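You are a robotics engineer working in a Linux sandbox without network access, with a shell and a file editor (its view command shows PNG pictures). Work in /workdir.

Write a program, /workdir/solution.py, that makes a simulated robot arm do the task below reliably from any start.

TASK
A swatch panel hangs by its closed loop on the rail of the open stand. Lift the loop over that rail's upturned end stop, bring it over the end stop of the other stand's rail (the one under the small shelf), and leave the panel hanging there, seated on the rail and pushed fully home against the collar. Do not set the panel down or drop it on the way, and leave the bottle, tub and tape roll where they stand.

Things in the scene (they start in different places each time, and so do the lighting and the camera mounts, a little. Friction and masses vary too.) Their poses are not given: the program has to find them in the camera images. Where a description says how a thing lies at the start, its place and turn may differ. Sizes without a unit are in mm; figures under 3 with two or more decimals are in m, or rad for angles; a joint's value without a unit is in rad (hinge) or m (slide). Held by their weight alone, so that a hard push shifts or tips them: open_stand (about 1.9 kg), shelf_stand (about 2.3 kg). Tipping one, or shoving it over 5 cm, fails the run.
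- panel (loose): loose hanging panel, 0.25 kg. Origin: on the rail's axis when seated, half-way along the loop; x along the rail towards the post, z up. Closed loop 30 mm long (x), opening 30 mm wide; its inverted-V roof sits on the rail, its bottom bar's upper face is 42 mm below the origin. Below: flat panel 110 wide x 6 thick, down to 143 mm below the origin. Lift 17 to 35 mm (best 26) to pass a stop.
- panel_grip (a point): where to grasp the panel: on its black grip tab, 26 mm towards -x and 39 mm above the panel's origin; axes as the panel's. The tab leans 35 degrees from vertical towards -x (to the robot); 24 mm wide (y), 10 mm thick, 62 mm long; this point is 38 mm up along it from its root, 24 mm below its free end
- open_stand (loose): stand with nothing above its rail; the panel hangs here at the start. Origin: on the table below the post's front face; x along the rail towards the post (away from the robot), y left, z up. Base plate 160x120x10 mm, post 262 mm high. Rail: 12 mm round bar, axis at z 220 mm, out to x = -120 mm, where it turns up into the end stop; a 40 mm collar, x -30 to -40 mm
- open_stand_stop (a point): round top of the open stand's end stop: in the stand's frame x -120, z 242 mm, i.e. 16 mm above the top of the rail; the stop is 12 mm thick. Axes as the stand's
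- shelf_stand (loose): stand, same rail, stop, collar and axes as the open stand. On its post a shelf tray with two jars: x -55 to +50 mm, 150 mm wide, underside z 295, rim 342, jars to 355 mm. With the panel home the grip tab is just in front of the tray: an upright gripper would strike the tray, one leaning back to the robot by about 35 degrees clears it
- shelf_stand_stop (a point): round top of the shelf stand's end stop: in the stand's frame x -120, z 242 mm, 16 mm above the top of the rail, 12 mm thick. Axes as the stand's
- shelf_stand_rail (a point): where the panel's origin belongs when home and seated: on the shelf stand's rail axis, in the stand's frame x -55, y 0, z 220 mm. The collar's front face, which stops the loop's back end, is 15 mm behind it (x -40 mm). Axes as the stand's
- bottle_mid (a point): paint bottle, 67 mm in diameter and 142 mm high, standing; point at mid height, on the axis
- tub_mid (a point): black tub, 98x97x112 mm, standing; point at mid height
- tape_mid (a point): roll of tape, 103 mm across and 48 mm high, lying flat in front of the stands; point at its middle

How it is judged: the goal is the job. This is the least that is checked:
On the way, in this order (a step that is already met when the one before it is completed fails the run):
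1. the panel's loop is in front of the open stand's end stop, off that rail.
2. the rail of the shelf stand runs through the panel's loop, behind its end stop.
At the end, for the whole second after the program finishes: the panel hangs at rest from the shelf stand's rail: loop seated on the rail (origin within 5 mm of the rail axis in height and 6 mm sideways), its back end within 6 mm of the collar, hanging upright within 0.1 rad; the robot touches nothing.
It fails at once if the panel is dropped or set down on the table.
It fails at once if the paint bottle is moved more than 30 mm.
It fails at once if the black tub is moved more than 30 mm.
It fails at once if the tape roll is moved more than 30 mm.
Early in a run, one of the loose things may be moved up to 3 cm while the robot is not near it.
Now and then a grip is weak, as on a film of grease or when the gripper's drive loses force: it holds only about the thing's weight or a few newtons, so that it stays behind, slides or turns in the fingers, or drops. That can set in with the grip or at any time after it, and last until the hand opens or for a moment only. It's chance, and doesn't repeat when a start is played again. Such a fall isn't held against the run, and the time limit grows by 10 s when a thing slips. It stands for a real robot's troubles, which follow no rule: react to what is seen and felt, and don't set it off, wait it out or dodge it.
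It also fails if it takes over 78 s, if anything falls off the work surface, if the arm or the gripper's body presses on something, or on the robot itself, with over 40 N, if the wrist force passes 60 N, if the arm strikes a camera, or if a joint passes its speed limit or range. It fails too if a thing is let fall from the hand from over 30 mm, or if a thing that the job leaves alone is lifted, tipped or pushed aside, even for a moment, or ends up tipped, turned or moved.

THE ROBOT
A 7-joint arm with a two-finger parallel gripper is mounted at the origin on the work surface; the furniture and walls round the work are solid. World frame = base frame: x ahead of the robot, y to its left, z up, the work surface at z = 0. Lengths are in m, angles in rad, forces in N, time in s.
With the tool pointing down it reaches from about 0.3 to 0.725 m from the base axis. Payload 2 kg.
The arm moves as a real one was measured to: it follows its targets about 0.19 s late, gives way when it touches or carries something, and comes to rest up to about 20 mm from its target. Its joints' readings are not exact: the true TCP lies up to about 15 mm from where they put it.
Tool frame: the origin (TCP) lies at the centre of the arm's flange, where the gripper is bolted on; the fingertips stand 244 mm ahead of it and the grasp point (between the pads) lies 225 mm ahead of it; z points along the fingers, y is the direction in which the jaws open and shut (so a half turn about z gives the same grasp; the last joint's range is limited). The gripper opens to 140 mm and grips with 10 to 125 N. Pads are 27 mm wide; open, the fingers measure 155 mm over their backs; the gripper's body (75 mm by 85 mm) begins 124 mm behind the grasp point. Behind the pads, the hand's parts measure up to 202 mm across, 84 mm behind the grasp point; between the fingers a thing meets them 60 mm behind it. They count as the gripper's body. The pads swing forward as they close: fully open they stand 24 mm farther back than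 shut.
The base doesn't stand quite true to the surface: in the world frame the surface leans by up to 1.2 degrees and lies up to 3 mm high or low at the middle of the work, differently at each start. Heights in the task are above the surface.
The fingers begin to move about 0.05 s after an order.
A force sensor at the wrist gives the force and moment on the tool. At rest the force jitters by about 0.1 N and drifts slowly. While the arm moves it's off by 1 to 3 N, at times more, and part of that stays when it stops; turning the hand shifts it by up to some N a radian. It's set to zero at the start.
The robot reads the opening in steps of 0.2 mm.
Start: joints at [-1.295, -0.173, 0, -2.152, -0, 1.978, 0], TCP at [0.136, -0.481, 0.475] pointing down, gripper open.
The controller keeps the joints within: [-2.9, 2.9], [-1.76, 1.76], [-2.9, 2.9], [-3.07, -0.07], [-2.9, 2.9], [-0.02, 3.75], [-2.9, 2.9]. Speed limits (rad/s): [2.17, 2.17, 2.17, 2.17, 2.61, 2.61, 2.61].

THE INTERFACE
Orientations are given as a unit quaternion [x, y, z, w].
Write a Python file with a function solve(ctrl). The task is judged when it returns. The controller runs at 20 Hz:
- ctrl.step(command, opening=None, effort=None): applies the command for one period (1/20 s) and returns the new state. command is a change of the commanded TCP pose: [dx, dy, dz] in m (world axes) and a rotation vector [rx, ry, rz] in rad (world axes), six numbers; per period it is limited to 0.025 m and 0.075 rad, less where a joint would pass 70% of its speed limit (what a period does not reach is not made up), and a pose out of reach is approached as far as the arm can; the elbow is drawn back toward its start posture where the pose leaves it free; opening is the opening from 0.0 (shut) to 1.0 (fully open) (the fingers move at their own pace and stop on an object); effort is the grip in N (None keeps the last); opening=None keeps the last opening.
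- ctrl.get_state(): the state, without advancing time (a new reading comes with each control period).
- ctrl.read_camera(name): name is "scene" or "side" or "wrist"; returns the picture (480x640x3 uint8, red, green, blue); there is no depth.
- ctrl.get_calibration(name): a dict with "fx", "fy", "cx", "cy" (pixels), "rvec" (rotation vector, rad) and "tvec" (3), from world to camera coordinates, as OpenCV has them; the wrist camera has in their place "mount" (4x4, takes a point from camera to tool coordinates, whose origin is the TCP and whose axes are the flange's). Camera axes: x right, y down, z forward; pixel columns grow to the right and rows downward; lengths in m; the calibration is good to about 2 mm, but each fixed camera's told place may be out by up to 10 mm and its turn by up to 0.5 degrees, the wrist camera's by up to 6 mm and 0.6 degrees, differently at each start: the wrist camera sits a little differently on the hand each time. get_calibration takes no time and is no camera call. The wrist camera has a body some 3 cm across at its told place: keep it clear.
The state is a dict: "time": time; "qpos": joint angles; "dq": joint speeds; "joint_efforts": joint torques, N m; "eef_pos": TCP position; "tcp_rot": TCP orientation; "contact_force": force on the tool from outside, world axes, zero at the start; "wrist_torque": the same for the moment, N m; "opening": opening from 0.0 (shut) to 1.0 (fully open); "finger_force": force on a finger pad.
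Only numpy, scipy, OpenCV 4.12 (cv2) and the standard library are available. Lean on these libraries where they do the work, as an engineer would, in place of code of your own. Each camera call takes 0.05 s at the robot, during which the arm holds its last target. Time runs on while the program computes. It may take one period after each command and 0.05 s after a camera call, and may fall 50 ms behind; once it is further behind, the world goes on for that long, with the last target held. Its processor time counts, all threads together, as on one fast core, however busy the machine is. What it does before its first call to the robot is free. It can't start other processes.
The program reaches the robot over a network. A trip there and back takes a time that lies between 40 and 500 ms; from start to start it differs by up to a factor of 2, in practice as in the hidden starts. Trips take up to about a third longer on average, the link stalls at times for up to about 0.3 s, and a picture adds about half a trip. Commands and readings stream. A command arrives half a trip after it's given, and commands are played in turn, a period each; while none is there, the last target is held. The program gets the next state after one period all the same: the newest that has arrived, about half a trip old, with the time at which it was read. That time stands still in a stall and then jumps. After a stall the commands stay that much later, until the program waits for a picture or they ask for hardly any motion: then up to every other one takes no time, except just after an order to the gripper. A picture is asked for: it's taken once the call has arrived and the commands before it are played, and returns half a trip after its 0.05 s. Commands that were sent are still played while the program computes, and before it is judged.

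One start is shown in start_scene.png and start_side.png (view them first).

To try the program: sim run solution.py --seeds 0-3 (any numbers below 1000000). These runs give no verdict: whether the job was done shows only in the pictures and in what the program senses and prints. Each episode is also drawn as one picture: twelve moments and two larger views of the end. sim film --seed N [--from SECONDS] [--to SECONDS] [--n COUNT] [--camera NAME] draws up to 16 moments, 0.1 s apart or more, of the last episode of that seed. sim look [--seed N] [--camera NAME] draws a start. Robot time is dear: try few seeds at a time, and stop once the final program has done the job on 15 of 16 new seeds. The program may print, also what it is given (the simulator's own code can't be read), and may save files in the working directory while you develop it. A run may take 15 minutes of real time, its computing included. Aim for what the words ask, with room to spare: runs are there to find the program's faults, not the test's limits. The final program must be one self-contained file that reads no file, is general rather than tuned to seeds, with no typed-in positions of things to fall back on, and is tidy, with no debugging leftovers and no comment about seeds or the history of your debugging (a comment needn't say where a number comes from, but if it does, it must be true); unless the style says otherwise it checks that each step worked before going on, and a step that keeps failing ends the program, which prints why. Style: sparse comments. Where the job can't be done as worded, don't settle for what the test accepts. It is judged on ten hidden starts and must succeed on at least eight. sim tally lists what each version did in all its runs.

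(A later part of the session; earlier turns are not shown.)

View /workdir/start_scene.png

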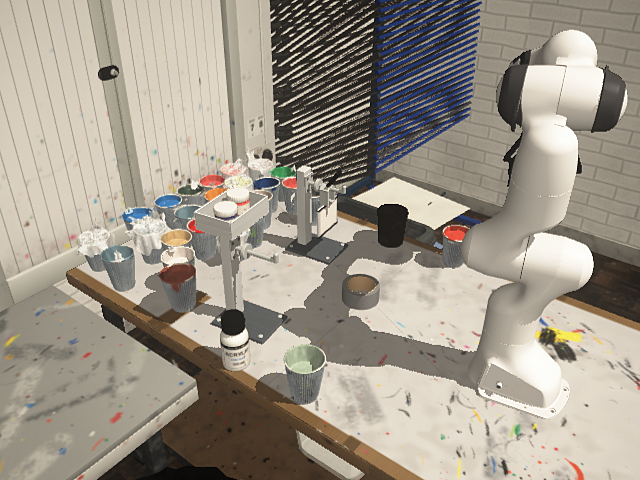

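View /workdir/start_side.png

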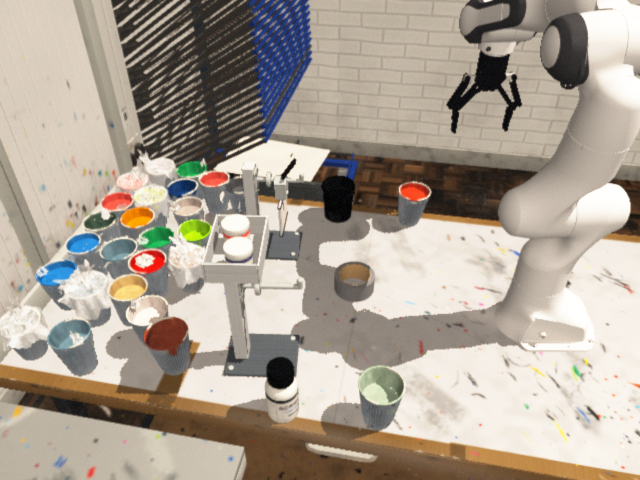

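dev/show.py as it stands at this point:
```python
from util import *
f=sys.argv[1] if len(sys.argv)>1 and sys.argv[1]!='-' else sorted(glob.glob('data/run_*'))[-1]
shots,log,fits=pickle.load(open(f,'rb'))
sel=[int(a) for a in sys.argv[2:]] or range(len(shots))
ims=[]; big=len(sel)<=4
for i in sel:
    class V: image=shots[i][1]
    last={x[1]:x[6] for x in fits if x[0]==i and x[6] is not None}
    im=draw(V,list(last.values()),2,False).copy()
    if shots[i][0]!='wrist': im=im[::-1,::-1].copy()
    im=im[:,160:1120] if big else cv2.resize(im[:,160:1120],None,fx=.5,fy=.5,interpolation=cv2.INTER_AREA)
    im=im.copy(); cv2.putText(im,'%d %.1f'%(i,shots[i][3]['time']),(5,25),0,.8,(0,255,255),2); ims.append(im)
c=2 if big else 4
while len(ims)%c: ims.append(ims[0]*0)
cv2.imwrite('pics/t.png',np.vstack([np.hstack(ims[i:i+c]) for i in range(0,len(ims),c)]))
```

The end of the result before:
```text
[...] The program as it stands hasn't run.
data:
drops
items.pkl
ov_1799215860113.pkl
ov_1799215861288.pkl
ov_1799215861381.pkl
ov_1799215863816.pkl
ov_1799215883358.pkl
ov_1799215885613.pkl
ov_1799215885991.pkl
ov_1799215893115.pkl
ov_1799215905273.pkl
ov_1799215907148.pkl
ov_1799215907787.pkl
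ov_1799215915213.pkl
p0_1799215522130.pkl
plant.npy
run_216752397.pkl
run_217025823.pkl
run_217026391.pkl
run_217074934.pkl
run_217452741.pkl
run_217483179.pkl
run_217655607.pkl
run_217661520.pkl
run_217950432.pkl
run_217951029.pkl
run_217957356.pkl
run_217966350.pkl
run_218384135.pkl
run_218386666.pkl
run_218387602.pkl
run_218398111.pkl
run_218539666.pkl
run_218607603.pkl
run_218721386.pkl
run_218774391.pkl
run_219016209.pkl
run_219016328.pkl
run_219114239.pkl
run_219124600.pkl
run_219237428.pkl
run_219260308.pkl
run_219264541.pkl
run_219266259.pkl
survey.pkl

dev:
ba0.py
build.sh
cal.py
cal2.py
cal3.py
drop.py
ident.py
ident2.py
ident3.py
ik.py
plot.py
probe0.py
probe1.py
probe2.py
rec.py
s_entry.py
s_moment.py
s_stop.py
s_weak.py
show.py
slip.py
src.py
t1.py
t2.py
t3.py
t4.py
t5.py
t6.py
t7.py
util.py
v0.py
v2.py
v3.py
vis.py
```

```bash
cd /workdir && sed -n 350,580p dev/src.py
```

```bash
cd /workdir && PYTHONPATH=dev python3 dev/show.py data/run_219237428.pkl 0 1 2 3; cat dev/util.py; cat dev/t7.py
```

View /workdir/pics/t.png

```text

class Arm:
    """Moves a point just ahead of the fingers, making up for the arm's softness and friction."""

    TIP = shift(z=270)
    LINKS = [frame(rotvec=np.radians(twist) * X) @ shift(a, 0, d) for a, d, twist in (
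        (0, 333, 0), (0, 0, -90), (0, 316, 90), (82.5, 0, 90), (-82.5, 384, -90), (0, 0, 90), (88, 0, 90))]
    JOINT_STIFFNESS = np.diag([41, 33, 40, 27, 39, 23, 10])
    TCP_STIFFNESS = np.diag(np.repeat([390, 14], 3))
    FRICTION = np.array([0.95, 0.78, 0.85, 0.87, 0.9, 0.6, 0.48])
    BIAS = np.array([-0.66, -0.68, 0.35, 0.73, 0.12, 0, 0])
    TRIM_GAIN = np.repeat([1.5, 0.8], 3)
    TRIM_LIMIT = np.repeat([0.03, 0.05], 3)

    def __init__(self, ctrl):
        self.ctrl = ctrl
        self.state = ctrl.get_state()
        self.goal = self.target = self.sent = self.tcp
        self.trim = np.zeros(6)
        self.sense = np.zeros(7)
        self.load = 0.0
        self.forces = [self.state['contact_force']]
        self.fresh = True
        self.holding = self.weak = False

    @property
    def tcp(self):
        return frame(self.state['eef_pos'], Rotation.from_quat(self.state['tcp_rot']).as_rotvec())

    @property
    def gap(self):
        return self.state['opening'] * 140

    def force(self, n=3):
        return np.mean(self.forces[-n:], 0)

    def error(self, goal):
        return between(self.tcp @ self.TIP, goal @ self.TIP)

    def jacobian(self):
        T, axes = np.eye(4), []
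        for link, q in zip(self.LINKS, self.state['qpos']):
            T = T @ link @ frame(rotvec=q * Z)
            axes.append((T[:3, 2], T[:3, 3]))
        axis, origin = np.array(axes).transpose(1, 0, 2)
        return np.c_[np.cross(axis, self.state['eef_pos'] - origin), axis].T

    def trimmed_goal(self):
        return nudge(self.goal @ self.TIP, self.trim) @ inv(self.TIP)

    def give(self, J, motion):
        """How far the arm will fall short of a moving target through joint friction and its load."""
        drift = self.state['dq'] * PERIOD
        turn = drift + np.linalg.pinv(J) @ (motion - J @ drift)
        self.sense = np.clip(self.sense + turn / 0.0015, -1, 1)
        weight = J.T @ np.r_[self.load * Z, np.cross(0.33 * self.tcp[:3, 2], self.load * Z)]
        stiffness = self.JOINT_STIFFNESS + J.T @ self.TCP_STIFFNESS @ J
        return J @ np.linalg.solve(stiffness, self.FRICTION * self.sense + self.BIAS + weight)

    def tick(self, error=None, opening=None):
        if error is not None and self.fresh:
            self.trim = np.clip(self.trim + error * self.TRIM_GAIN * PERIOD, -self.TRIM_LIMIT, self.TRIM_LIMIT)
        J, target = self.jacobian(), self.trimmed_goal()
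        change = between(self.sent, nudge(target, self.give(J, between(self.target, target))))
        # Stay inside the controller's limits per period, or its target and self.sent would part.
        change /= max(1, norm(change[:3]) / 0.022, norm(change[3:]) / 0.06, np.abs(np.linalg.pinv(J) @ change).max() / 0.055)
        before = self.state['time']
        self.state = self.ctrl.step(change, opening, FULL_EFFORT if self.weak else EFFORT)
        self.target, self.sent = target, nudge(self.sent, change)
        self.fresh = self.state['time'] > before
        if self.fresh:
            self.forces.append(self.state['contact_force'])
        if self.holding:
            self.weak |= self.state['finger_force'] < 0.7 * EFFORT
            if self.gap < 8:
                self.holding = False
                raise Dropped

    def wait(self, seconds):
        for _ in range(round(seconds / PERIOD)):
            self.tick()

    def rest(self):
        self.wait(0.35)
        for _ in range(20):
            before = self.tcp
            self.tick()
            if self.fresh and norm(self.error(before)[:3]) < 0.4 * MM:
                break

    def jaws(self, opening):
        self.holding = self.weak = False
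        self.tick(opening=opening)
        self.wait(0.3)
        for _ in range(20):
            before = self.gap
            self.tick()
            if self.fresh and abs(self.gap - before) < 0.3 and (self.gap < 30) == (opening == 0):
                return True
        return False

    @staticmethod
    def steps(leg, speed):
        length = norm(leg[:3])
        return int(max(1.5 * length / speed, 2 * norm(leg[3:]), 2.5 * length ** 0.5) / PERIOD) + 1

    def sweep(self, *goals, speed=0.35):
        """Pass through poses in free space, rounding the corners."""
        tips = [T @ self.TIP for T in (self.goal, *goals)]
        legs = np.array([between(a, b) for a, b in zip(tips, tips[1:])])
        steps = np.array([max(self.steps(leg, speed), 8) for leg in legs])
        ends = np.cumsum(steps - 6) + 6
        for k in range(1, ends[-1] + 1):
            self.goal = nudge(tips[0], ease((k - ends) / steps + 1) @ legs) @ inv(self.TIP)
            self.tick()
        self.goal = goals[-1]

    def move(self, goal, speed=0.25, guard=np.inf, firm=False):
        """Go straight to a pose, correcting only across the path so that lag cannot cause an overshoot.

        Stops and returns False if the force changes by more than guard or, with firm, the grip weakens.
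        """
        start = self.goal @ self.TIP
        leg = between(start, goal @ self.TIP)
        length, heading = norm(leg[:3]), np.r_[unit(leg[:3]), ZERO]
        steps, free = self.steps(leg, speed), self.force(6)
        for k in range(1, steps + 7):
            self.goal = nudge(start, ease(k / steps) * leg) @ inv(self.TIP)
            error = None
            if length > 0.006:
                done = np.clip(between(start, self.tcp @ self.TIP) @ heading / length, 0, 1)
                error = self.error(nudge(start, done * leg) @ inv(self.TIP))
                error -= heading * (error @ heading)
            self.tick(error)
            if norm(self.force() - free) > guard or (firm and self.weak):
                self.relax()
                return False
        return True

    def settle(self, tolerance=(4, 2, 2)):
        """Trim until the tip stays within tolerance (mm, world axes) of its goal."""
        calm = 0
        for _ in range(40):
            error = self.error(self.goal)
            calm = calm + self.fresh if (np.abs(error[:3]) < np.array(tolerance) * MM).all() else 0
            if calm >= 3:
                break
            self.tick(error)

    def touch(self, direction, force, reach, steer):
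        """Creep until something pushes back with the given force; False if nothing does within reach (mm)."""
        free, heading = self.force(6), np.r_[direction, ZERO]
        for _ in range(2 * reach):
            self.goal = nudge(self.goal, 0.5 * MM * heading)
            error = self.error(self.goal)
            self.tick(error - heading * (error @ heading) if steer else None)
            if (free - self.force(2)) @ direction > force:
                self.relax()
                return True
        return False

    def relax(self):
        """Take the present pose as the goal and stop leaning on anything."""
        self.goal = self.tcp
        self.target, self.sense = self.trimmed_goal(), np.zeros(7)


def on_rail(stand, x, lift=0):
    return stand @ shift(x, 0, RAIL_Z + lift)


class Job:
    def __init__(self, ctrl):
        self.ctrl = ctrl
        self.arm = Arm(ctrl)
        self.calib = ctrl.get_calibration('wrist')
        self.mount = np.array(self.calib['mount'])
        self.stands = {}
        self.host = OPEN  # the stand whose rail runs through the loop, if any
        self.panel = None
        self.held = inv(GRASP)  # the panel's pose in the tool frame
        self.last_view = None

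    def say(self, *words):
        print('%5.1f s:' % self.arm.state['time'], *words)

    def picture(self):
        image = self.ctrl.read_camera('wrist')
        self.arm.state = self.ctrl.get_state()
        return image

    def view(self, image=None, **kw):
        image = self.picture() if image is None else image
        self.last_view = View(image, self.calib, self.arm.tcp @ self.mount, **kw)
        return self.last_view

    def require(self, find, complaint):
        self.arm.rest()
        if not any(find(self.view()) for _ in range(3)):
            raise Failure(complaint)

    def place(self, shape=None):
        """The panel's x, y, lift and turn against a stand's rail."""
        return offset(on_rail(self.stands[shape or self.host], 0), self.panel)

    def align_camera(self, image):
        """Correct the camera's told mount from where it sees the fingertips."""
        view, tcp = self.view(image, hide_hand=False), self.arm.tcp
        guess = view.best(FINGERTIPS, grid(tcp, x=(12, 1.5), y=(12, 1.5), z=(12, 2)), stride=1)
        tips, agree = view.fit(FINGERTIPS, guess, spread(10, 0.01, 0.5), prior=tcp)
        self.say('tips', offset(tcp, tips).round(1), round(agree, 2))  # DEV
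        if agree > 0.6:
            self.mount = inv(tips) @ tcp @ self.mount
        return agree > 0.6

    def find_stands(self, view):
        """Search the work area for two stands; the one that carries the panel is the open one."""
        blocks = [grid(frame([0.67, lane, 0]), x=(176, 8), y=(80, 8)) @ frame(rotvec=yaw * Z)
                  for lane in np.arange(-0.32, 0.33, 0.16) for yaw in np.arange(-0.4, 0.41, 0.1)]
        scores = np.concatenate([view.score(OPEN, block, blur=3) for block in blocks])
        poses = np.concatenate(blocks)
        first = poses[scores.argmax()]
        second = poses[np.where(norm(poses[:, :2, 3] - first[:2, 3], axis=1) > 0.11, scores, -1).argmax()]
        self.stands[SHELF], self.stands[OPEN] = sorted((first, second), key=lambda T: view.score(
            PANEL, grid(on_rail(T, -76), x=(40, 4), y=(16, 4), z=(16, 4))).max())
        return self.find_hanging(view) and self.find_stand(view.behind(PANEL, self.panel), SHELF)

    def find_stand(self, view, shape):
        T = view.best(shape, grid(self.stands[shape], x=(40, 5), y=(40, 5), yaw=(9, 3)), blur=2.5)
        T = view.best(shape, grid(T, x=(18, 3), y=(9, 3), z=(16, 4), yaw=(2, 2)))
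        T, agree = view.fit(shape, T, spread(20, 1.5, 5), expect=70)
```

```text
import pickle,glob,sys,time
sys.path.insert(0,'/workdir/dev')
from vis import *
np.set_printoptions(precision=2,suppress=True,linewidth=200)
def tcp(s):
    T=np.eye(4); T[:3,:3]=Rot.from_quat(s['tcp_rot']).as_matrix(); T[:3,3]=s['eef_pos']; return T
def mkview(sh,hand=True):
    n,im,c,s=sh
    if n=='wrist': return View(im,c,tcp(s)@c['mount'],hand)
    return View(im,c,inv(frame(c['tvec'],c['rvec'])))
def p6(T): return np.r_[T[:3,3]*1000,np.degrees(rotvec(T))]
def draw(v,dbgs,f=3,crop=True):
    im=cv2.resize(v.image[:,:,::-1],None,fx=f,fy=f,interpolation=cv2.INTER_CUBIC); allp=[]
    for idx,goal,n,m,lost in dbgs:
        for g,nn,mm in zip(goal,n,m):
            p=(g+nn*mm+.5)*f-.5; allp.append(p)
            cv2.circle(im,(int(p[0]*16),int(p[1]*16)),20,(0,255,0) if abs(mm)<.5 else (0,255,255) if abs(mm)<1 else (0,0,255),-1,cv2.LINE_AA,4)
        for p in lost:
            p=(p+.5)*f-.5; cv2.circle(im,(int(p[0]*16),int(p[1]*16)),20,(255,0,255),-1,cv2.LINE_AA,4)
    if crop:
        a=np.array(allp); c=(a.min(0)+a.max(0))/2; w,h=crop if crop is not True else (600,1000)
        x0=int(np.clip(c[0]-w/2,0,640*f-w)); y0=int(np.clip(c[1]-h/2,0,480*f-h)); im=im[y0:y0+h,x0:x0+w]
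    return im[::-1,::-1]
import sys,pickle,glob; sys.path.insert(0,'/workdir/dev')
from util import draw
from src import *
np.set_printoptions(precision=1,suppress=True,linewidth=200)
ims=[]; R={}
for f in sorted(glob.glob('data/run_*'))[7:]:
    shots,log,fits=pickle.load(open(f,'rb'))
    ent=None
    for i in range(len(shots)):
        fs={x[1]:x for x in fits if x[0]==i}
        if 'P' in fs and 'S' in fs and shots[i][3]['opening']<.2:
            d=offset(fs['S'][4],fs['P'][4])
            if abs(d[1])<15 and d[0]<-140 and ent is None: ent=(i,fs)
            if abs(d[1])<15 and d[0]>-90 and ent: nxt=fs['S'][4]; break
    else: continue
    i,fs=ent; teach=[x for x in fits if x[1]=='S'][1][4]
    d=offset(teach,fs['S'][4]); known=teach@shift(d[0]+2,d[1]+3)@frame(rotvec=np.radians(d[5])*Z)
    v=View(shots[i][1],shots[i][2],fs['P'][2]).behind(PANEL,fs['P'][4]); out=[]
    for k,sg in enumerate((spread(3,.3,.4),spread(np.array([4,4,1]),.2,.4),spread(np.array([5,5,.5]),.15,.4))):
        T,q=v.fit(SHELF,v.best(SHELF,grid(known,x=(12,2),y=(14,2)),stride=1),sg,prior=known); e=offset(on_rail(nxt,-120),on_rail(T,-120))[:3]; out+=[e,round(q,2)]; R.setdefault(k,[]).append(e)
    print(f[-13:],'%.0f'%offset(fs['S'][4],fs['P'][4])[0],len(v.dbg[0]),*out)
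    if f[-13:-4] in('219016209','219016328'): ims.append(draw(v,[v.dbg],2,False)[:,160:1120])
for k in R: print(np.mean(R[k],0),np.std(R[k],0))
cv2.imwrite('pics/t.png',np.hstack(ims))
Traceback (most recent call last):
  File "/workdir/dev/show.py", line 1, in <module>
    from util import *
  File "/workdir/dev/util.py", line 3, in <module>
    from vis import *
  File "/workdir/dev/vis.py", line 1, in <module>
    import cv2
ModuleNotFoundError: No module named 'cv2'
```

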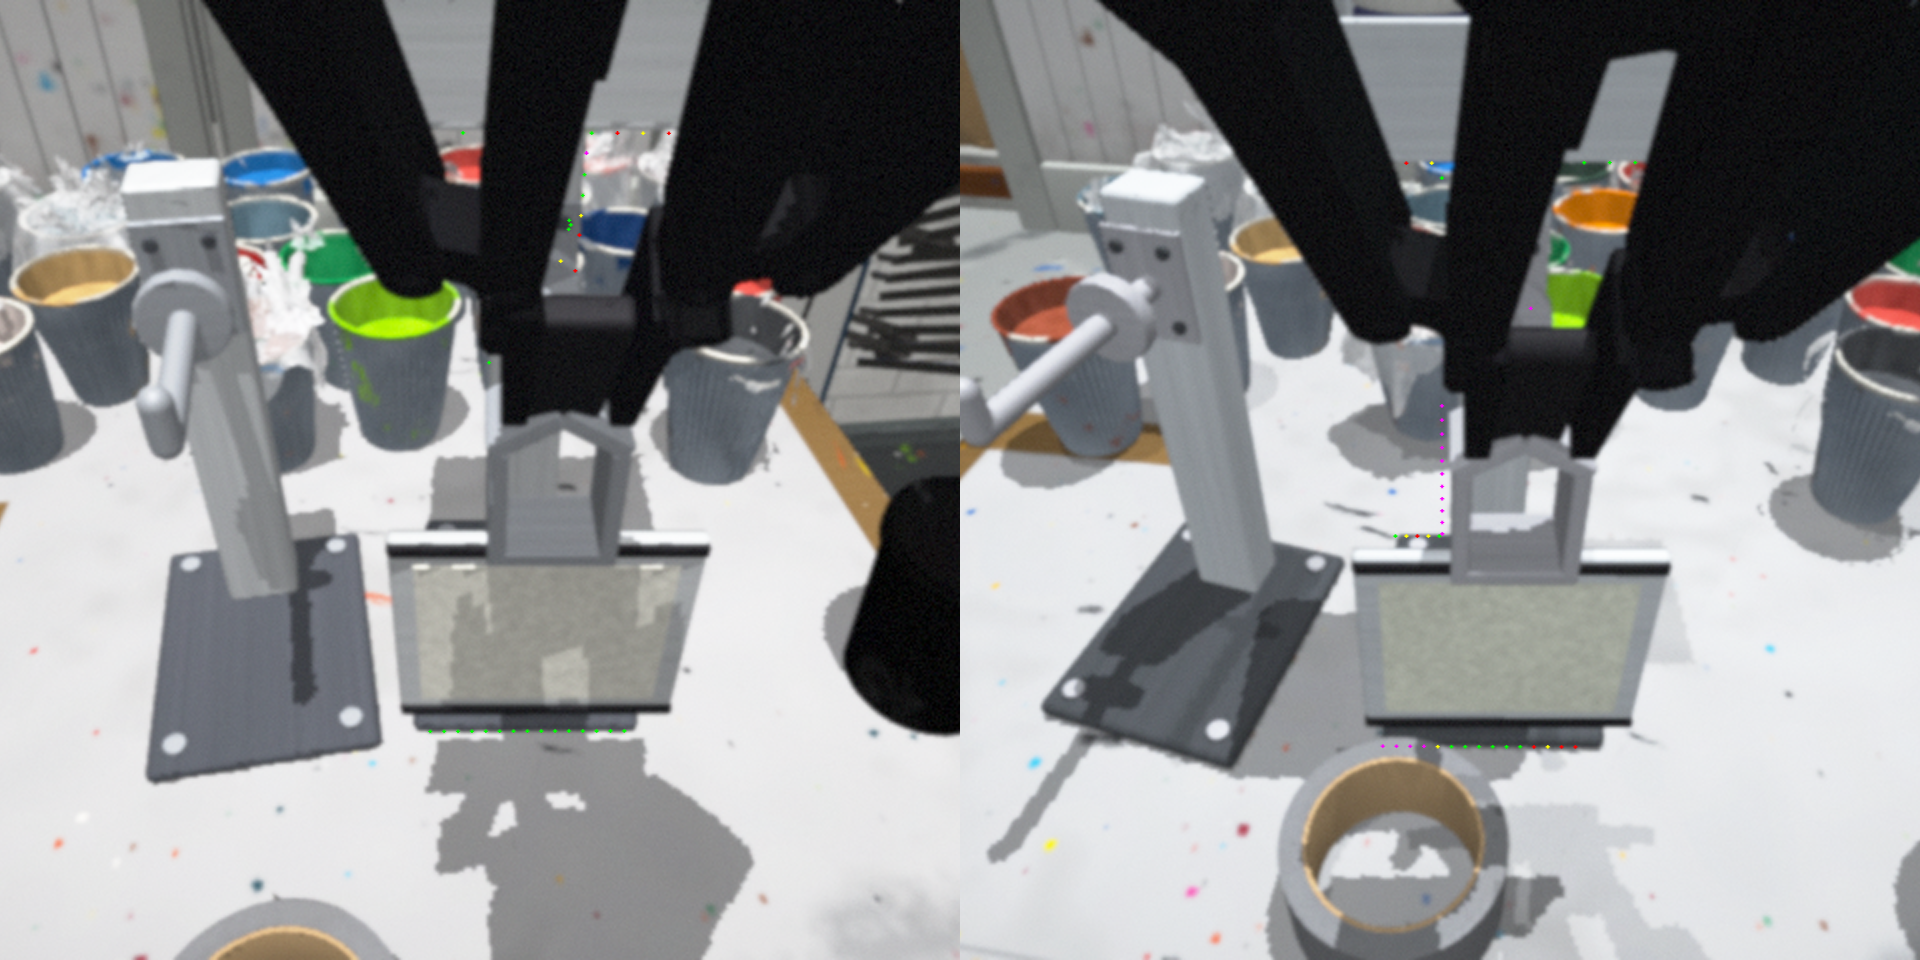

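```bash
cd /workdir && echo $PYTHONPATH; python3 dev/show.py data/run_219237428.pkl 0 1 2 3
```

View /workdir/pics/t.png

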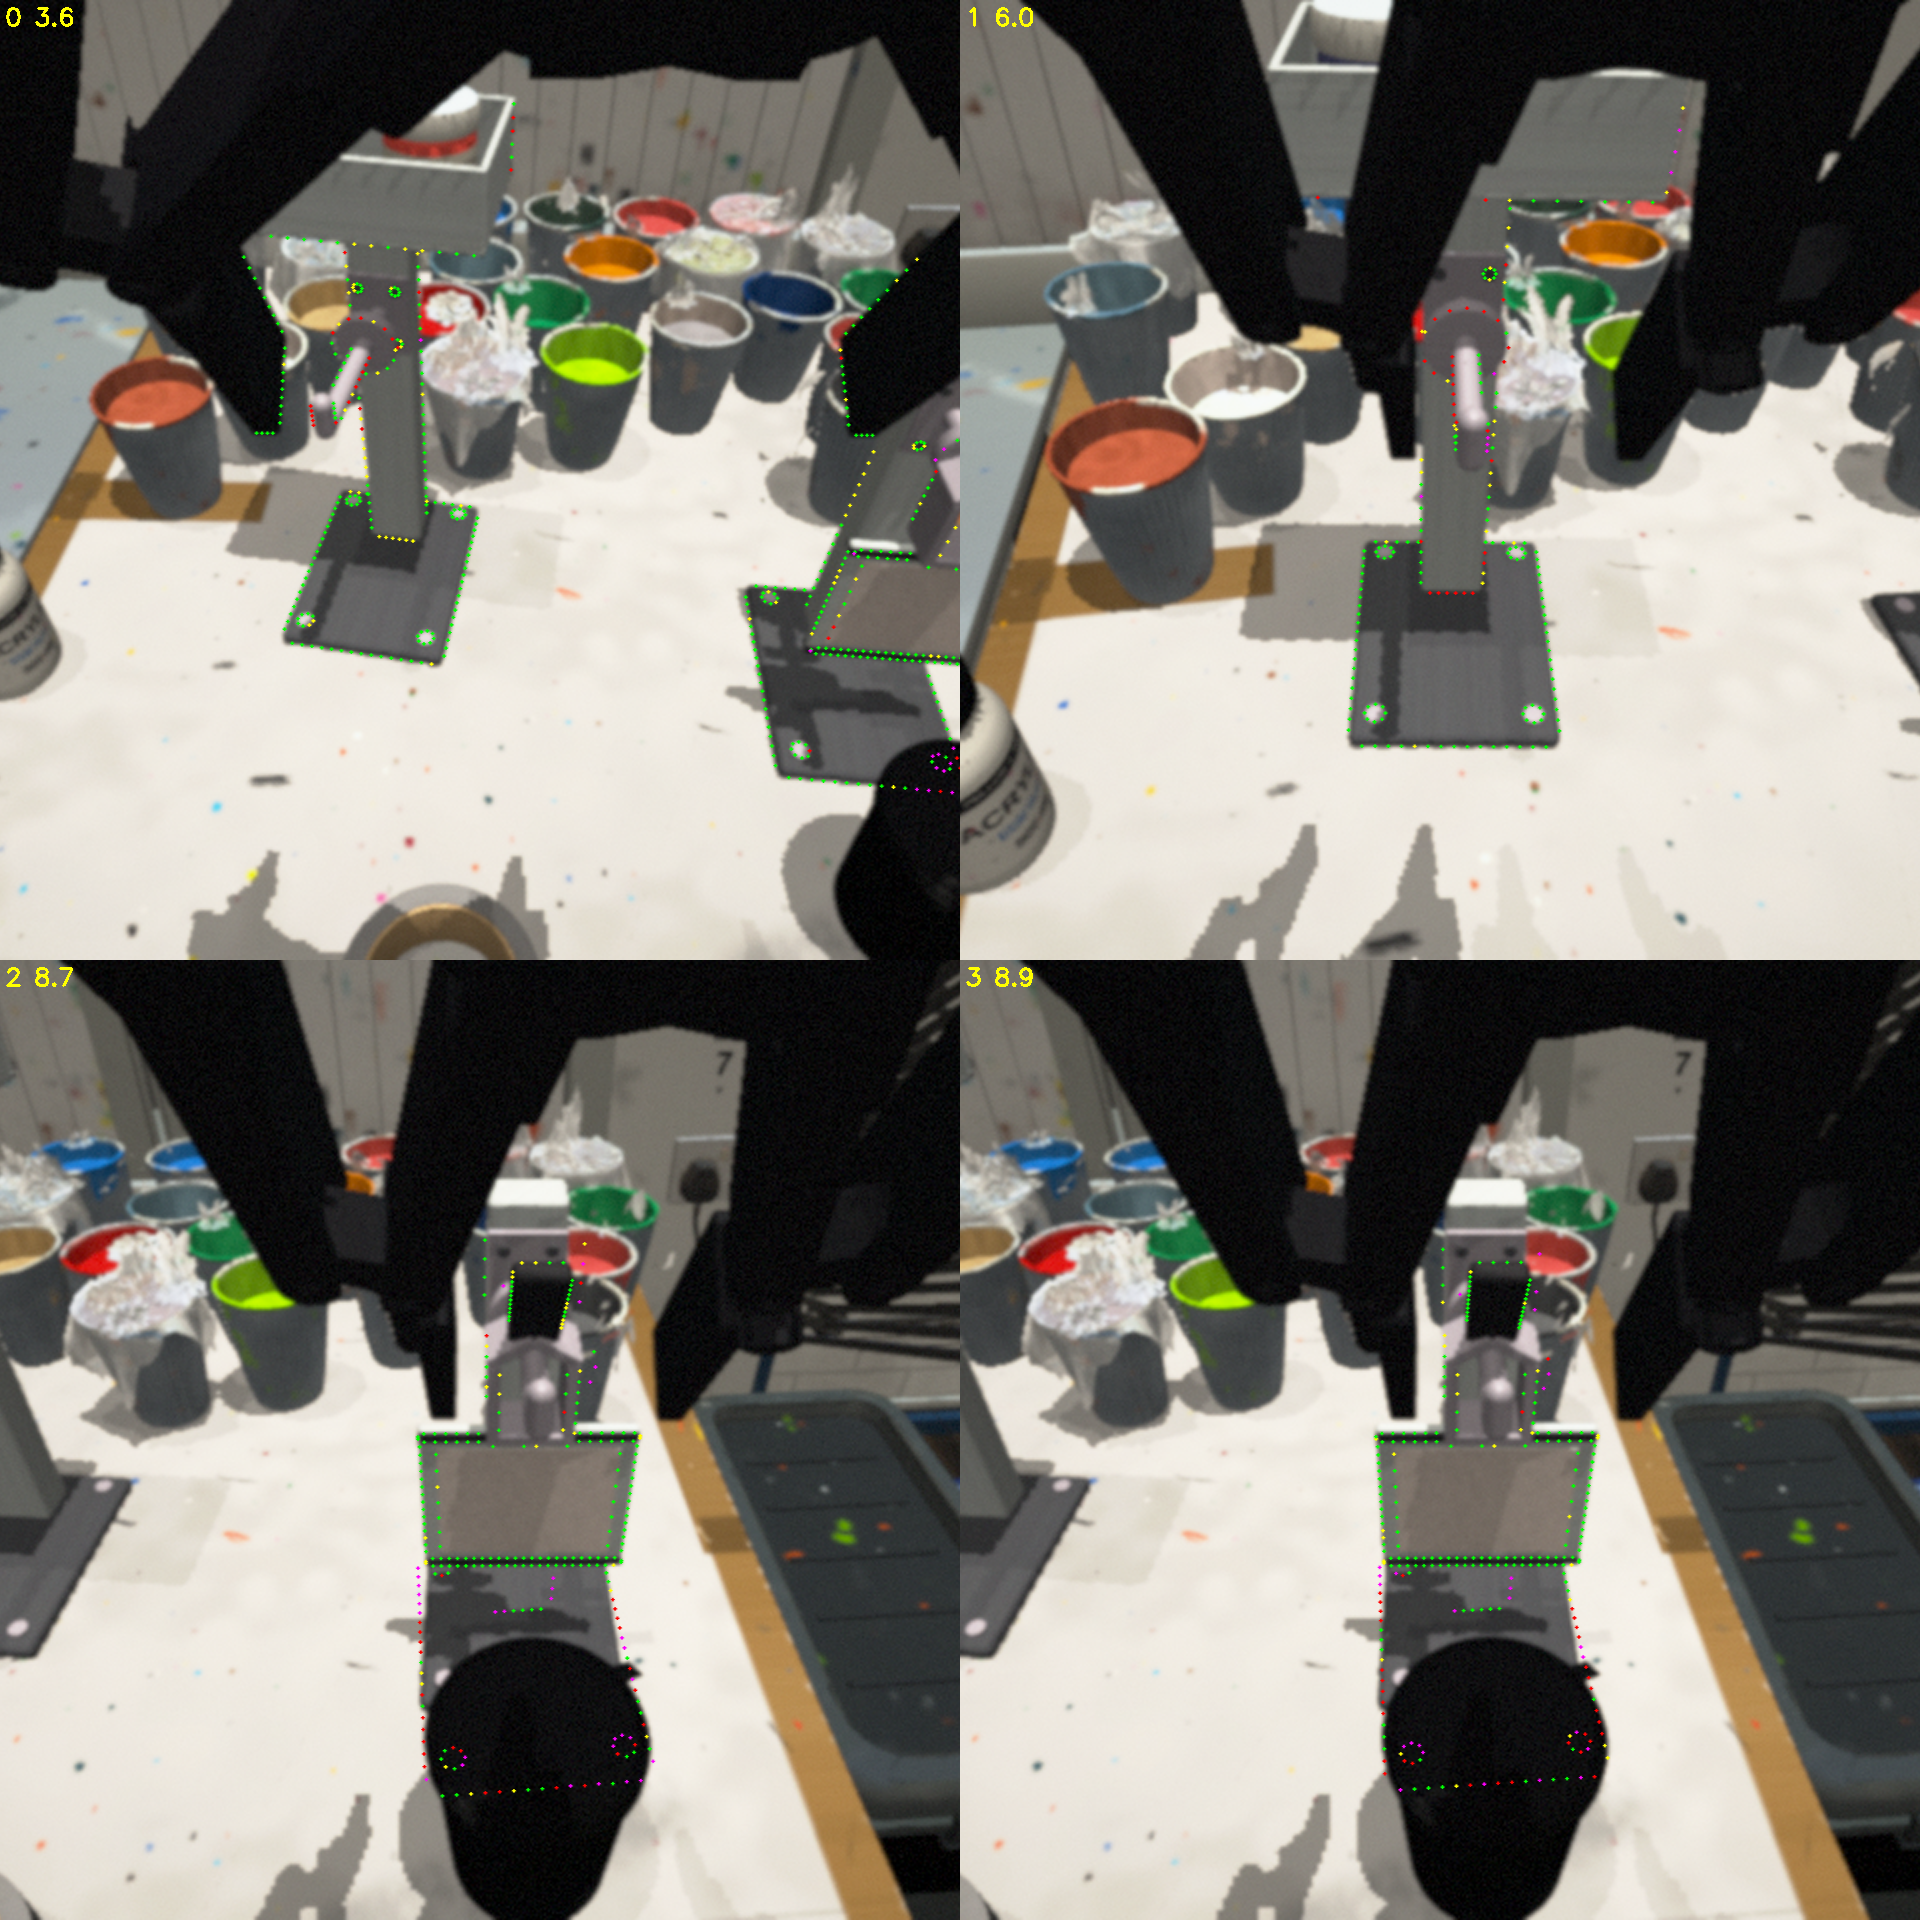

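```bash
cd /workdir && sim tally --help 2>&1 | head -20; ls -tr /tmp/bash_jobs.*/ | wc -l; grep -l "16 mm" /tmp/bash_jobs.*/*/stdout | head; grep -h -i "left alone\|shift of" /tmp/bash_jobs.*/*/stdout | sort | uniq -c | head -40; ls /workdir /workdir/pics | head -80
```

```bash
cd /workdir && cat > dev/t8.py <<'E'
import sys,pickle,glob; sys.path.insert(0,'/workdir/dev')
from src import *
np.set_printoptions(precision=1,suppress=True,linewidth=200)
it=pickle.load(open('data/items.pkl','rb')); print(type(it)); print(it if len(str(it))<4000 else str(it)[:4000])
shots,log,fits=pickle.load(open('data/run_219237428.pkl','rb'))
for x in fits: print(x[0],x[1],offset(np.eye(4),x[4]),round(x[5],2))
cam=[x for x in fits if x[0]==2][0][2]; c=shots[2][2]
d=cam[:3,:3]@np.array([(290.5-c['cx'])/c['fx'],(91.5-c['cy'])/c['fy'],1]); p=cam[:3,3]+d*(0.112-cam[2,3])/d[2]
O=[x for x in fits if x[1]=='O'][0][4]; print(apply(inv(O),p)*1000, cam[:3,3])
E
python3 dev/t8.py
```

```text
usage: sim tally [-h] [program]

positional arguments:
  program

options:
  -h, --help  show this help message and exit
1
/workdir:
data
dev
pics
solution.py
start_scene.png
start_side.png

/workdir/pics:
film_14_0.png
film_14_10.png
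film_14_11.png
film_14_12.png
film_14_2.png
film_14_3.png
film_14_4.png
film_14_5.png
film_14_6.png
film_14_7.png
film_14_8.png
film_14_9.png
film_15_1.png
film_18_0.png
film_18_2.png
film_18_5.png
film_1_1.png
film_20_0.png
film_20_3.png
film_22_4.png
film_22_6.png
film_26_6.png
film_26_7.png
film_26_8.png
film_26_9.png
film_2_1.png
film_30_20.png
film_30_21.png
film_30_22.png
film_30_23.png
film_34_10.png
film_34_11.png
film_34_12.png
film_34_13.png
film_35_24.png
film_36_25.png
film_37_26.png
film_38_27.png
film_40_26.png
film_40_28.png
film_42_27.png
film_42_29.png
film_46_12.png
film_46_26.png
film_46_28.png
film_46_5.png
look_1.png
look_2.png
look_3.png
look_4.png
part_0_26.png
part_1_27.png
part_2_24.png
t.png
t2.png
```

```text
<class 'list'>
[('data/ov_1799215860113.pkl', -1, array([[ 1. , -0. , -0. ,  0.5],
       [ 0. ,  1. , -0. , -0.1],
       [ 0. ,  0. ,  1. ,  0.2],
       [ 0. ,  0. ,  0. ,  1. ]]), array([[ 1. , -0. , -0. ,  0.6],
       [ 0. ,  1. , -0. , -0.1],
       [ 0. ,  0. ,  1. ,  0. ],
       [ 0. ,  0. ,  0. ,  1. ]]), array([[ 1. ,  0.1, -0. ,  0.6],
       [-0.1,  1. ,  0. ,  0.1],
       [ 0. ,  0. ,  1. ,  0. ],
       [ 0. ,  0. ,  0. ,  1. ]])), ('data/ov_1799215861288.pkl', -1, array([[ 1. ,  0.1,  0. ,  0.5],
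       [-0.1,  1. , -0. ,  0.1],
       [-0. ,  0. ,  1. ,  0.2],
       [ 0. ,  0. ,  0. ,  1. ]]), array([[ 1. ,  0.1, -0. ,  0.6],
       [-0.1,  1. , -0. ,  0.1],
       [ 0. ,  0. ,  1. ,  0. ],
       [ 0. ,  0. ,  0. ,  1. ]]), array([[ 1. ,  0.1, -0. ,  0.7],
       [-0.2,  1. , -0. , -0.1],
       [ 0. ,  0. ,  1. ,  0. ],
       [ 0. ,  0. ,  0. ,  1. ]])), ('data/ov_1799215861381.pkl', -1, array([[ 1. ,  0.2,  0. ,  0.6],
       [-0.2,  1. ,  0. ,  0.1],
       [-0. , -0. ,  1. ,  0.2],
       [ 0. ,  0. ,  0. ,  1. ]]), array([[ 1. ,  0.2, -0. ,  0.7],
       [-0.2,  1. ,  0. ,  0.1],
       [ 0. , -0. ,  1. ,  0. ],
       [ 0. ,  0. ,  0. ,  1. ]]), array([[ 1. , -0.1, -0. ,  0.7],
       [ 0.1,  1. , -0. , -0.1],
       [ 0. ,  0. ,  1. ,  0. ],
       [ 0. ,  0. ,  0. ,  1. ]])), ('data/ov_1799215863816.pkl', -1, array([[ 1. ,  0.1,  0. ,  0.6],
       [-0.1,  1. ,  0. ,  0.1],
       [-0. , -0. ,  1. ,  0.2],
       [ 0. ,  0. ,  0. ,  1. ]]), array([[ 1. ,  0.1, -0. ,  0.7],
       [-0.1,  1. ,  0. ,  0.1],
       [ 0. , -0. ,  1. ,  0. ],
       [ 0. ,  0. ,  0. ,  1. ]]), array([[ 1. ,  0.1, -0. ,  0.7],
       [-0.1,  1. ,  0. , -0.1],
       [ 0. , -0. ,  1. ,  0. ],
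       [ 0. ,  0. ,  0. ,  1. ]])), ('data/ov_1799215883358.pkl', -1, array([[ 1. ,  0.1,  0. ,  0.6],
       [-0.1,  1. , -0. , -0.2],
       [-0. ,  0. ,  1. ,  0.2],
       [ 0. ,  0. ,  0. ,  1. ]]), array([[ 1. ,  0.1, -0. ,  0.6],
       [-0.1,  1. , -0. , -0.2],
       [ 0. ,  0. ,  1. , -0. ],
       [ 0. ,  0. ,  0. ,  1. ]]), array([[ 1. ,  0.2, -0. ,  0.7],
       [-0.2,  1. , -0. ,  0.1],
       [ 0. ,  0. ,  1. ,  0. ],
       [ 0. ,  0. ,  0. ,  1. ]])), ('data/ov_1799215885613.pkl', -1, array([[ 1. ,  0.1,  0. ,  0.6],
       [-0.1,  1. ,  0. ,  0.1],
       [-0. , -0. ,  1. ,  0.2],
       [ 0. ,  0. ,  0. ,  1. ]]), array([[ 1. ,  0.1, -0. ,  0.7],
       [-0.1,  1. ,  0. ,  0.1],
       [ 0. , -0. ,  1. ,  0. ],
       [ 0. ,  0. ,  0. ,  1. ]]), array([[ 1. ,  0.1, -0. ,  0.7],
       [-0.1,  1. , -0. , -0.1],
       [ 0. ,  0. ,  1. ,  0. ],
       [ 0. ,  0. ,  0. ,  1. ]])), ('data/ov_1799215885991.pkl', -1, array([[ 1. ,  0.1, -0. ,  0.6],
       [-0.1,  1. , -0. , -0. ],
       [ 0. ,  0. ,  1. ,  0.2],
       [ 0. ,  0. ,  0. ,  1. ]]), array([[ 1. ,  0.1, -0. ,  0.6],
       [-0.1,  1. , -0. , -0. ],
       [ 0. ,  0. ,  1. ,  0. ],
       [ 0. ,  0. ,  0. ,  1. ]]), array([[ 1. , -0.1, -0. ,  0.6],
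       [ 0.1,  1. , -0. ,  0.2],
       [ 0. ,  0. ,  1. ,  0. ],
       [ 0. ,  0. ,  0. ,  1. ]])), ('data/ov_1799215893115.pkl', -1, array([[ 1. , -0.1,  0. ,  0.6],
       [ 0.1,  1. ,  0. ,  0.1],
       [-0. , -0. ,  1. ,  0.2],
       [ 0. ,  0. ,  0. ,  1. ]]), array([[ 1. , -0.1, -0. ,  0.7],
       [ 0.1,  1. , -0. ,  0.1],
       [ 0. ,  0. ,  1. ,  0. ],
       [ 0. ,  0. ,  0. ,  1. ]]), array([[ 1. ,  0.1, -0. ,  0.7],
       [-0.1,  1. , -0. , -0.1],
       [ 0. ,  0. ,  1. ,  0. ],
       [ 0. ,  0. ,  0. ,  1. ]])), ('data/ov_1799215905273.pkl', -1, array([[ 1. , -0.1,  0. ,  0.6],
       [ 0.1,  1. ,  0. , -0.1],
       [-0. , -0. ,  1. ,  0.2],
       [ 0. ,  0. ,  0. ,  1. ]]), array([[ 1. , -0.1,  0. ,  0.7],
       [ 0.1,  1. ,  0. , -0.1],
       [-0. , -0. ,  1. ,  0. ],
       [ 0. ,  0. ,  0. ,  1. ]]), array([[ 1. , -0.1,  0. ,  0.7],
       [ 0.1,  1. ,  0. ,  0.1],
       [-0. , -0. ,  1. ,  0. ],
       [ 0. ,  0. ,  0. ,  1. ]])), ('data/ov_1799215907148.pkl', -1, array([[ 1. ,  0.1,  0. ,  0.6],
0 F [295.6   1.7 575.2 172.6  -0.5  51. ] 0.98
0 P [ 577.5 -249.1  217.9    0.5   -0.1   -4.7] 0.83
0 O [ 633.8 -245.1    4.2    0.9   -0.7   -5.1] 0.84
0 S [729.8  86.   12.2   0.8  -0.4  -9.4] 0.89
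1 S [730.7  93.6  14.2   1.2  -0.8  -9.1] 0.8
2 P [ 574.1 -244.8  221.8    0.9   -0.4   -4.8] 0.99
2 O [ 577.7 -240.3   20.9    1.2   -1.8   -0.6] 0.39
3 P [ 574.  -244.9  221.3    0.9   -0.3   -4.8] 0.99
3 O [ 584.4 -242.2   11.9    0.9   -1.4   -0.9] 0.37
4 P [ 574.3 -244.6  221.3    0.9   -0.4   -4.8] 0.98
4 O [ 584.4 -241.4   13.1    1.4   -0.7   -0.4] 0.42
[-191.4   -1.7  110.1] [ 0.2 -0.2  0.4]
```

View /workdir/pics/film_18_5.png

```bash
cd /workdir && sim look --help; time sim look --seed 5 --camera side; ls -t pics | head -3; cat dev/probe2.py; python3 - <<'E'
import pickle,glob
d=pickle.load(open(sorted(glob.glob('data/ov_*'))[0],'rb'))
print(type(d), len(d))
for s in (d if isinstance(d,list) else d[0]): print(s[0], s[2] if s[0]!='wrist' else '')
E
```

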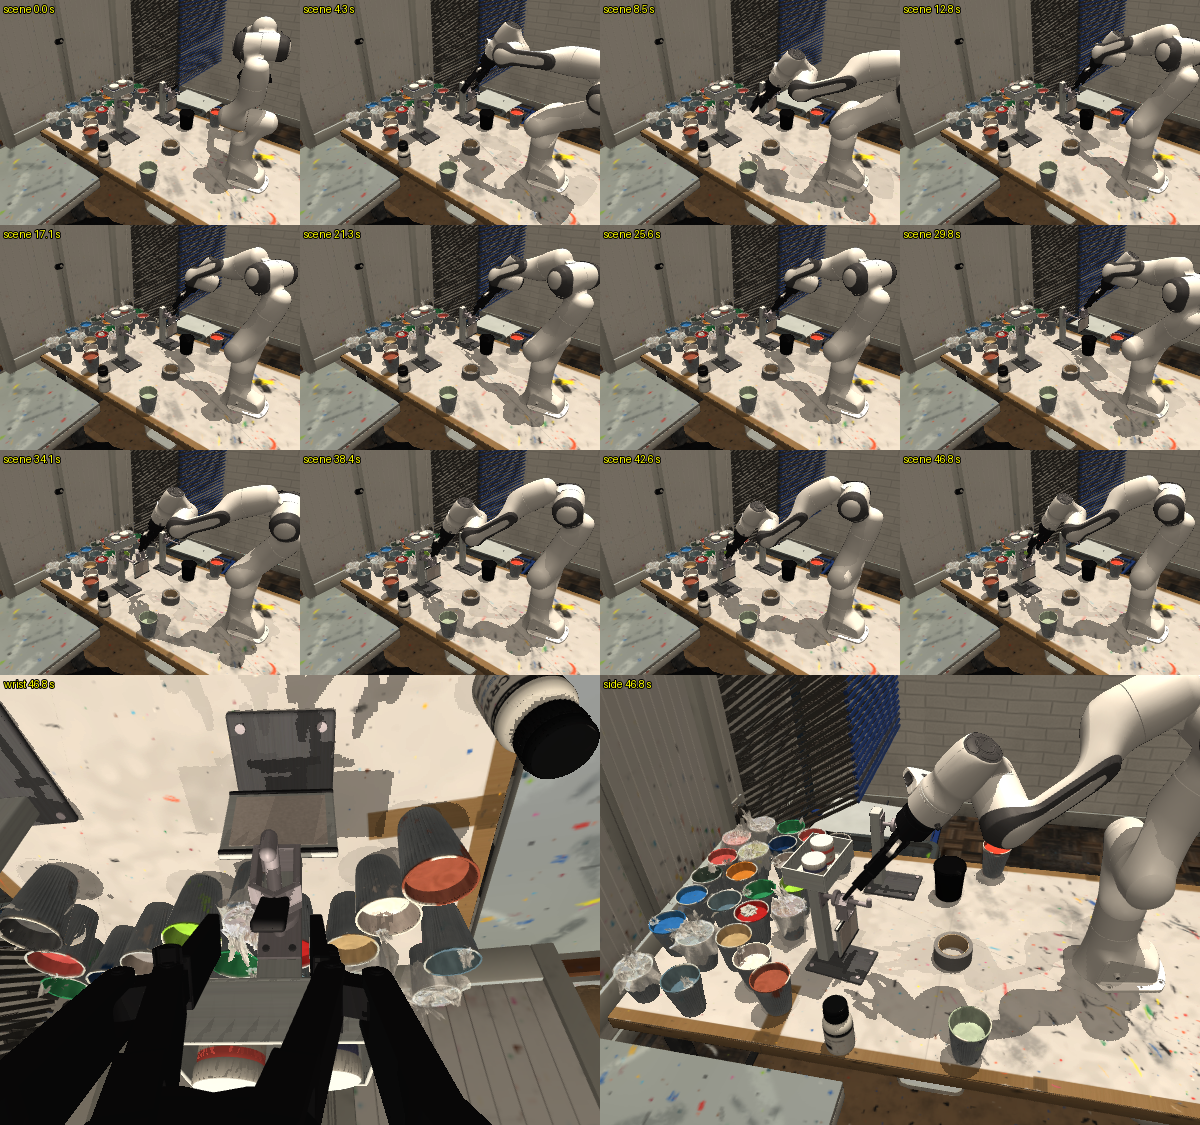

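```text
usage: sim look [-h] [--seed SEED] [--camera CAMERA]

options:
  -h, --help       show this help message and exit
  --seed SEED
  --camera CAMERA
picture: /workdir/pics/look_5.png
look_5.png
t.png
film_46_28.png
import numpy as np, cv2, pickle, time
from scipy.spatial.transform import Rotation as Rot
def hand(yaw,lean):
    return Rot.from_euler('z',yaw)*Rot.from_euler('y',-np.radians(lean))*Rot.from_euler('x',np.pi)
def solve(ctrl):
    s=ctrl.get_state(); log=[]; shots=[]
    cur=[s['eef_pos'].copy(),Rot.from_quat(s['tcp_rot'])]
    def step(p,R,**k):
        s=ctrl.step(np.r_[p-cur[0],(R*cur[1].inv()).as_rotvec()],**k); cur[:]=[p,R]
        log.append((p,R.as_quat(),s))
    def move(p,R,v=.3,w=.7):
        p0,R0=cur; rv=(R*R0.inv()).as_rotvec(); p=np.array(p)
        n=int(max(np.linalg.norm(p-p0)/v,np.linalg.norm(rv)/w,.4)*20*1.5)
        for i in range(1,n+1):
            u=i/n; u=u*u*(3-2*u); step(p0+u*(p-p0),Rot.from_rotvec(u*rv)*R0)
        for i in range(10): step(p,R)
    def shot(names=('wrist',)):
        for n in names:
            t=ctrl.get_state()['time']
            im=ctrl.read_camera(n)
            shots.append((n,im,ctrl.get_calibration(n),ctrl.get_state()))
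        s=ctrl.get_state()
        print(round(s['time']-t,2),round(s['time'],2),np.round(s['eef_pos']-cur[0],4),np.round(np.degrees((Rot.from_quat(s['tcp_rot'])*cur[1].inv()).as_rotvec()),2),np.round(s['qpos'],2),np.round(s['contact_force'],2))
    shot(('scene','side','wrist'))
    move((.31,0,.53),hand(0,42)); shot()
    pickle.dump((shots,log),open('data/ov_%d.pkl'%int(time.time()*1000),'wb'))
<class 'tuple'> 2
scene {'fx': 603.6622452992868, 'fy': 603.6622452992868, 'cx': 315.363929261523, 'cy': 232.2878619250637, 'rvec': array([ 0.8311594 , -2.33118973,  1.32868514]), 'tvec': array([0.42137211, 0.31218028, 1.4006289 ])}
side {'fx': 563.310425706982, 'fy': 563.310425706982, 'cx': 311.66066805380206, 'cy': 243.12989139536006, 'rvec': array([ 0.36582064, -2.71529229,  1.29017903]), 'tvec': array([0.51674447, 0.20385824, 1.33223665])}
wrist 
wrist 

real	0m20.062s
user	0m0.039s
sys	0m0.018s
```

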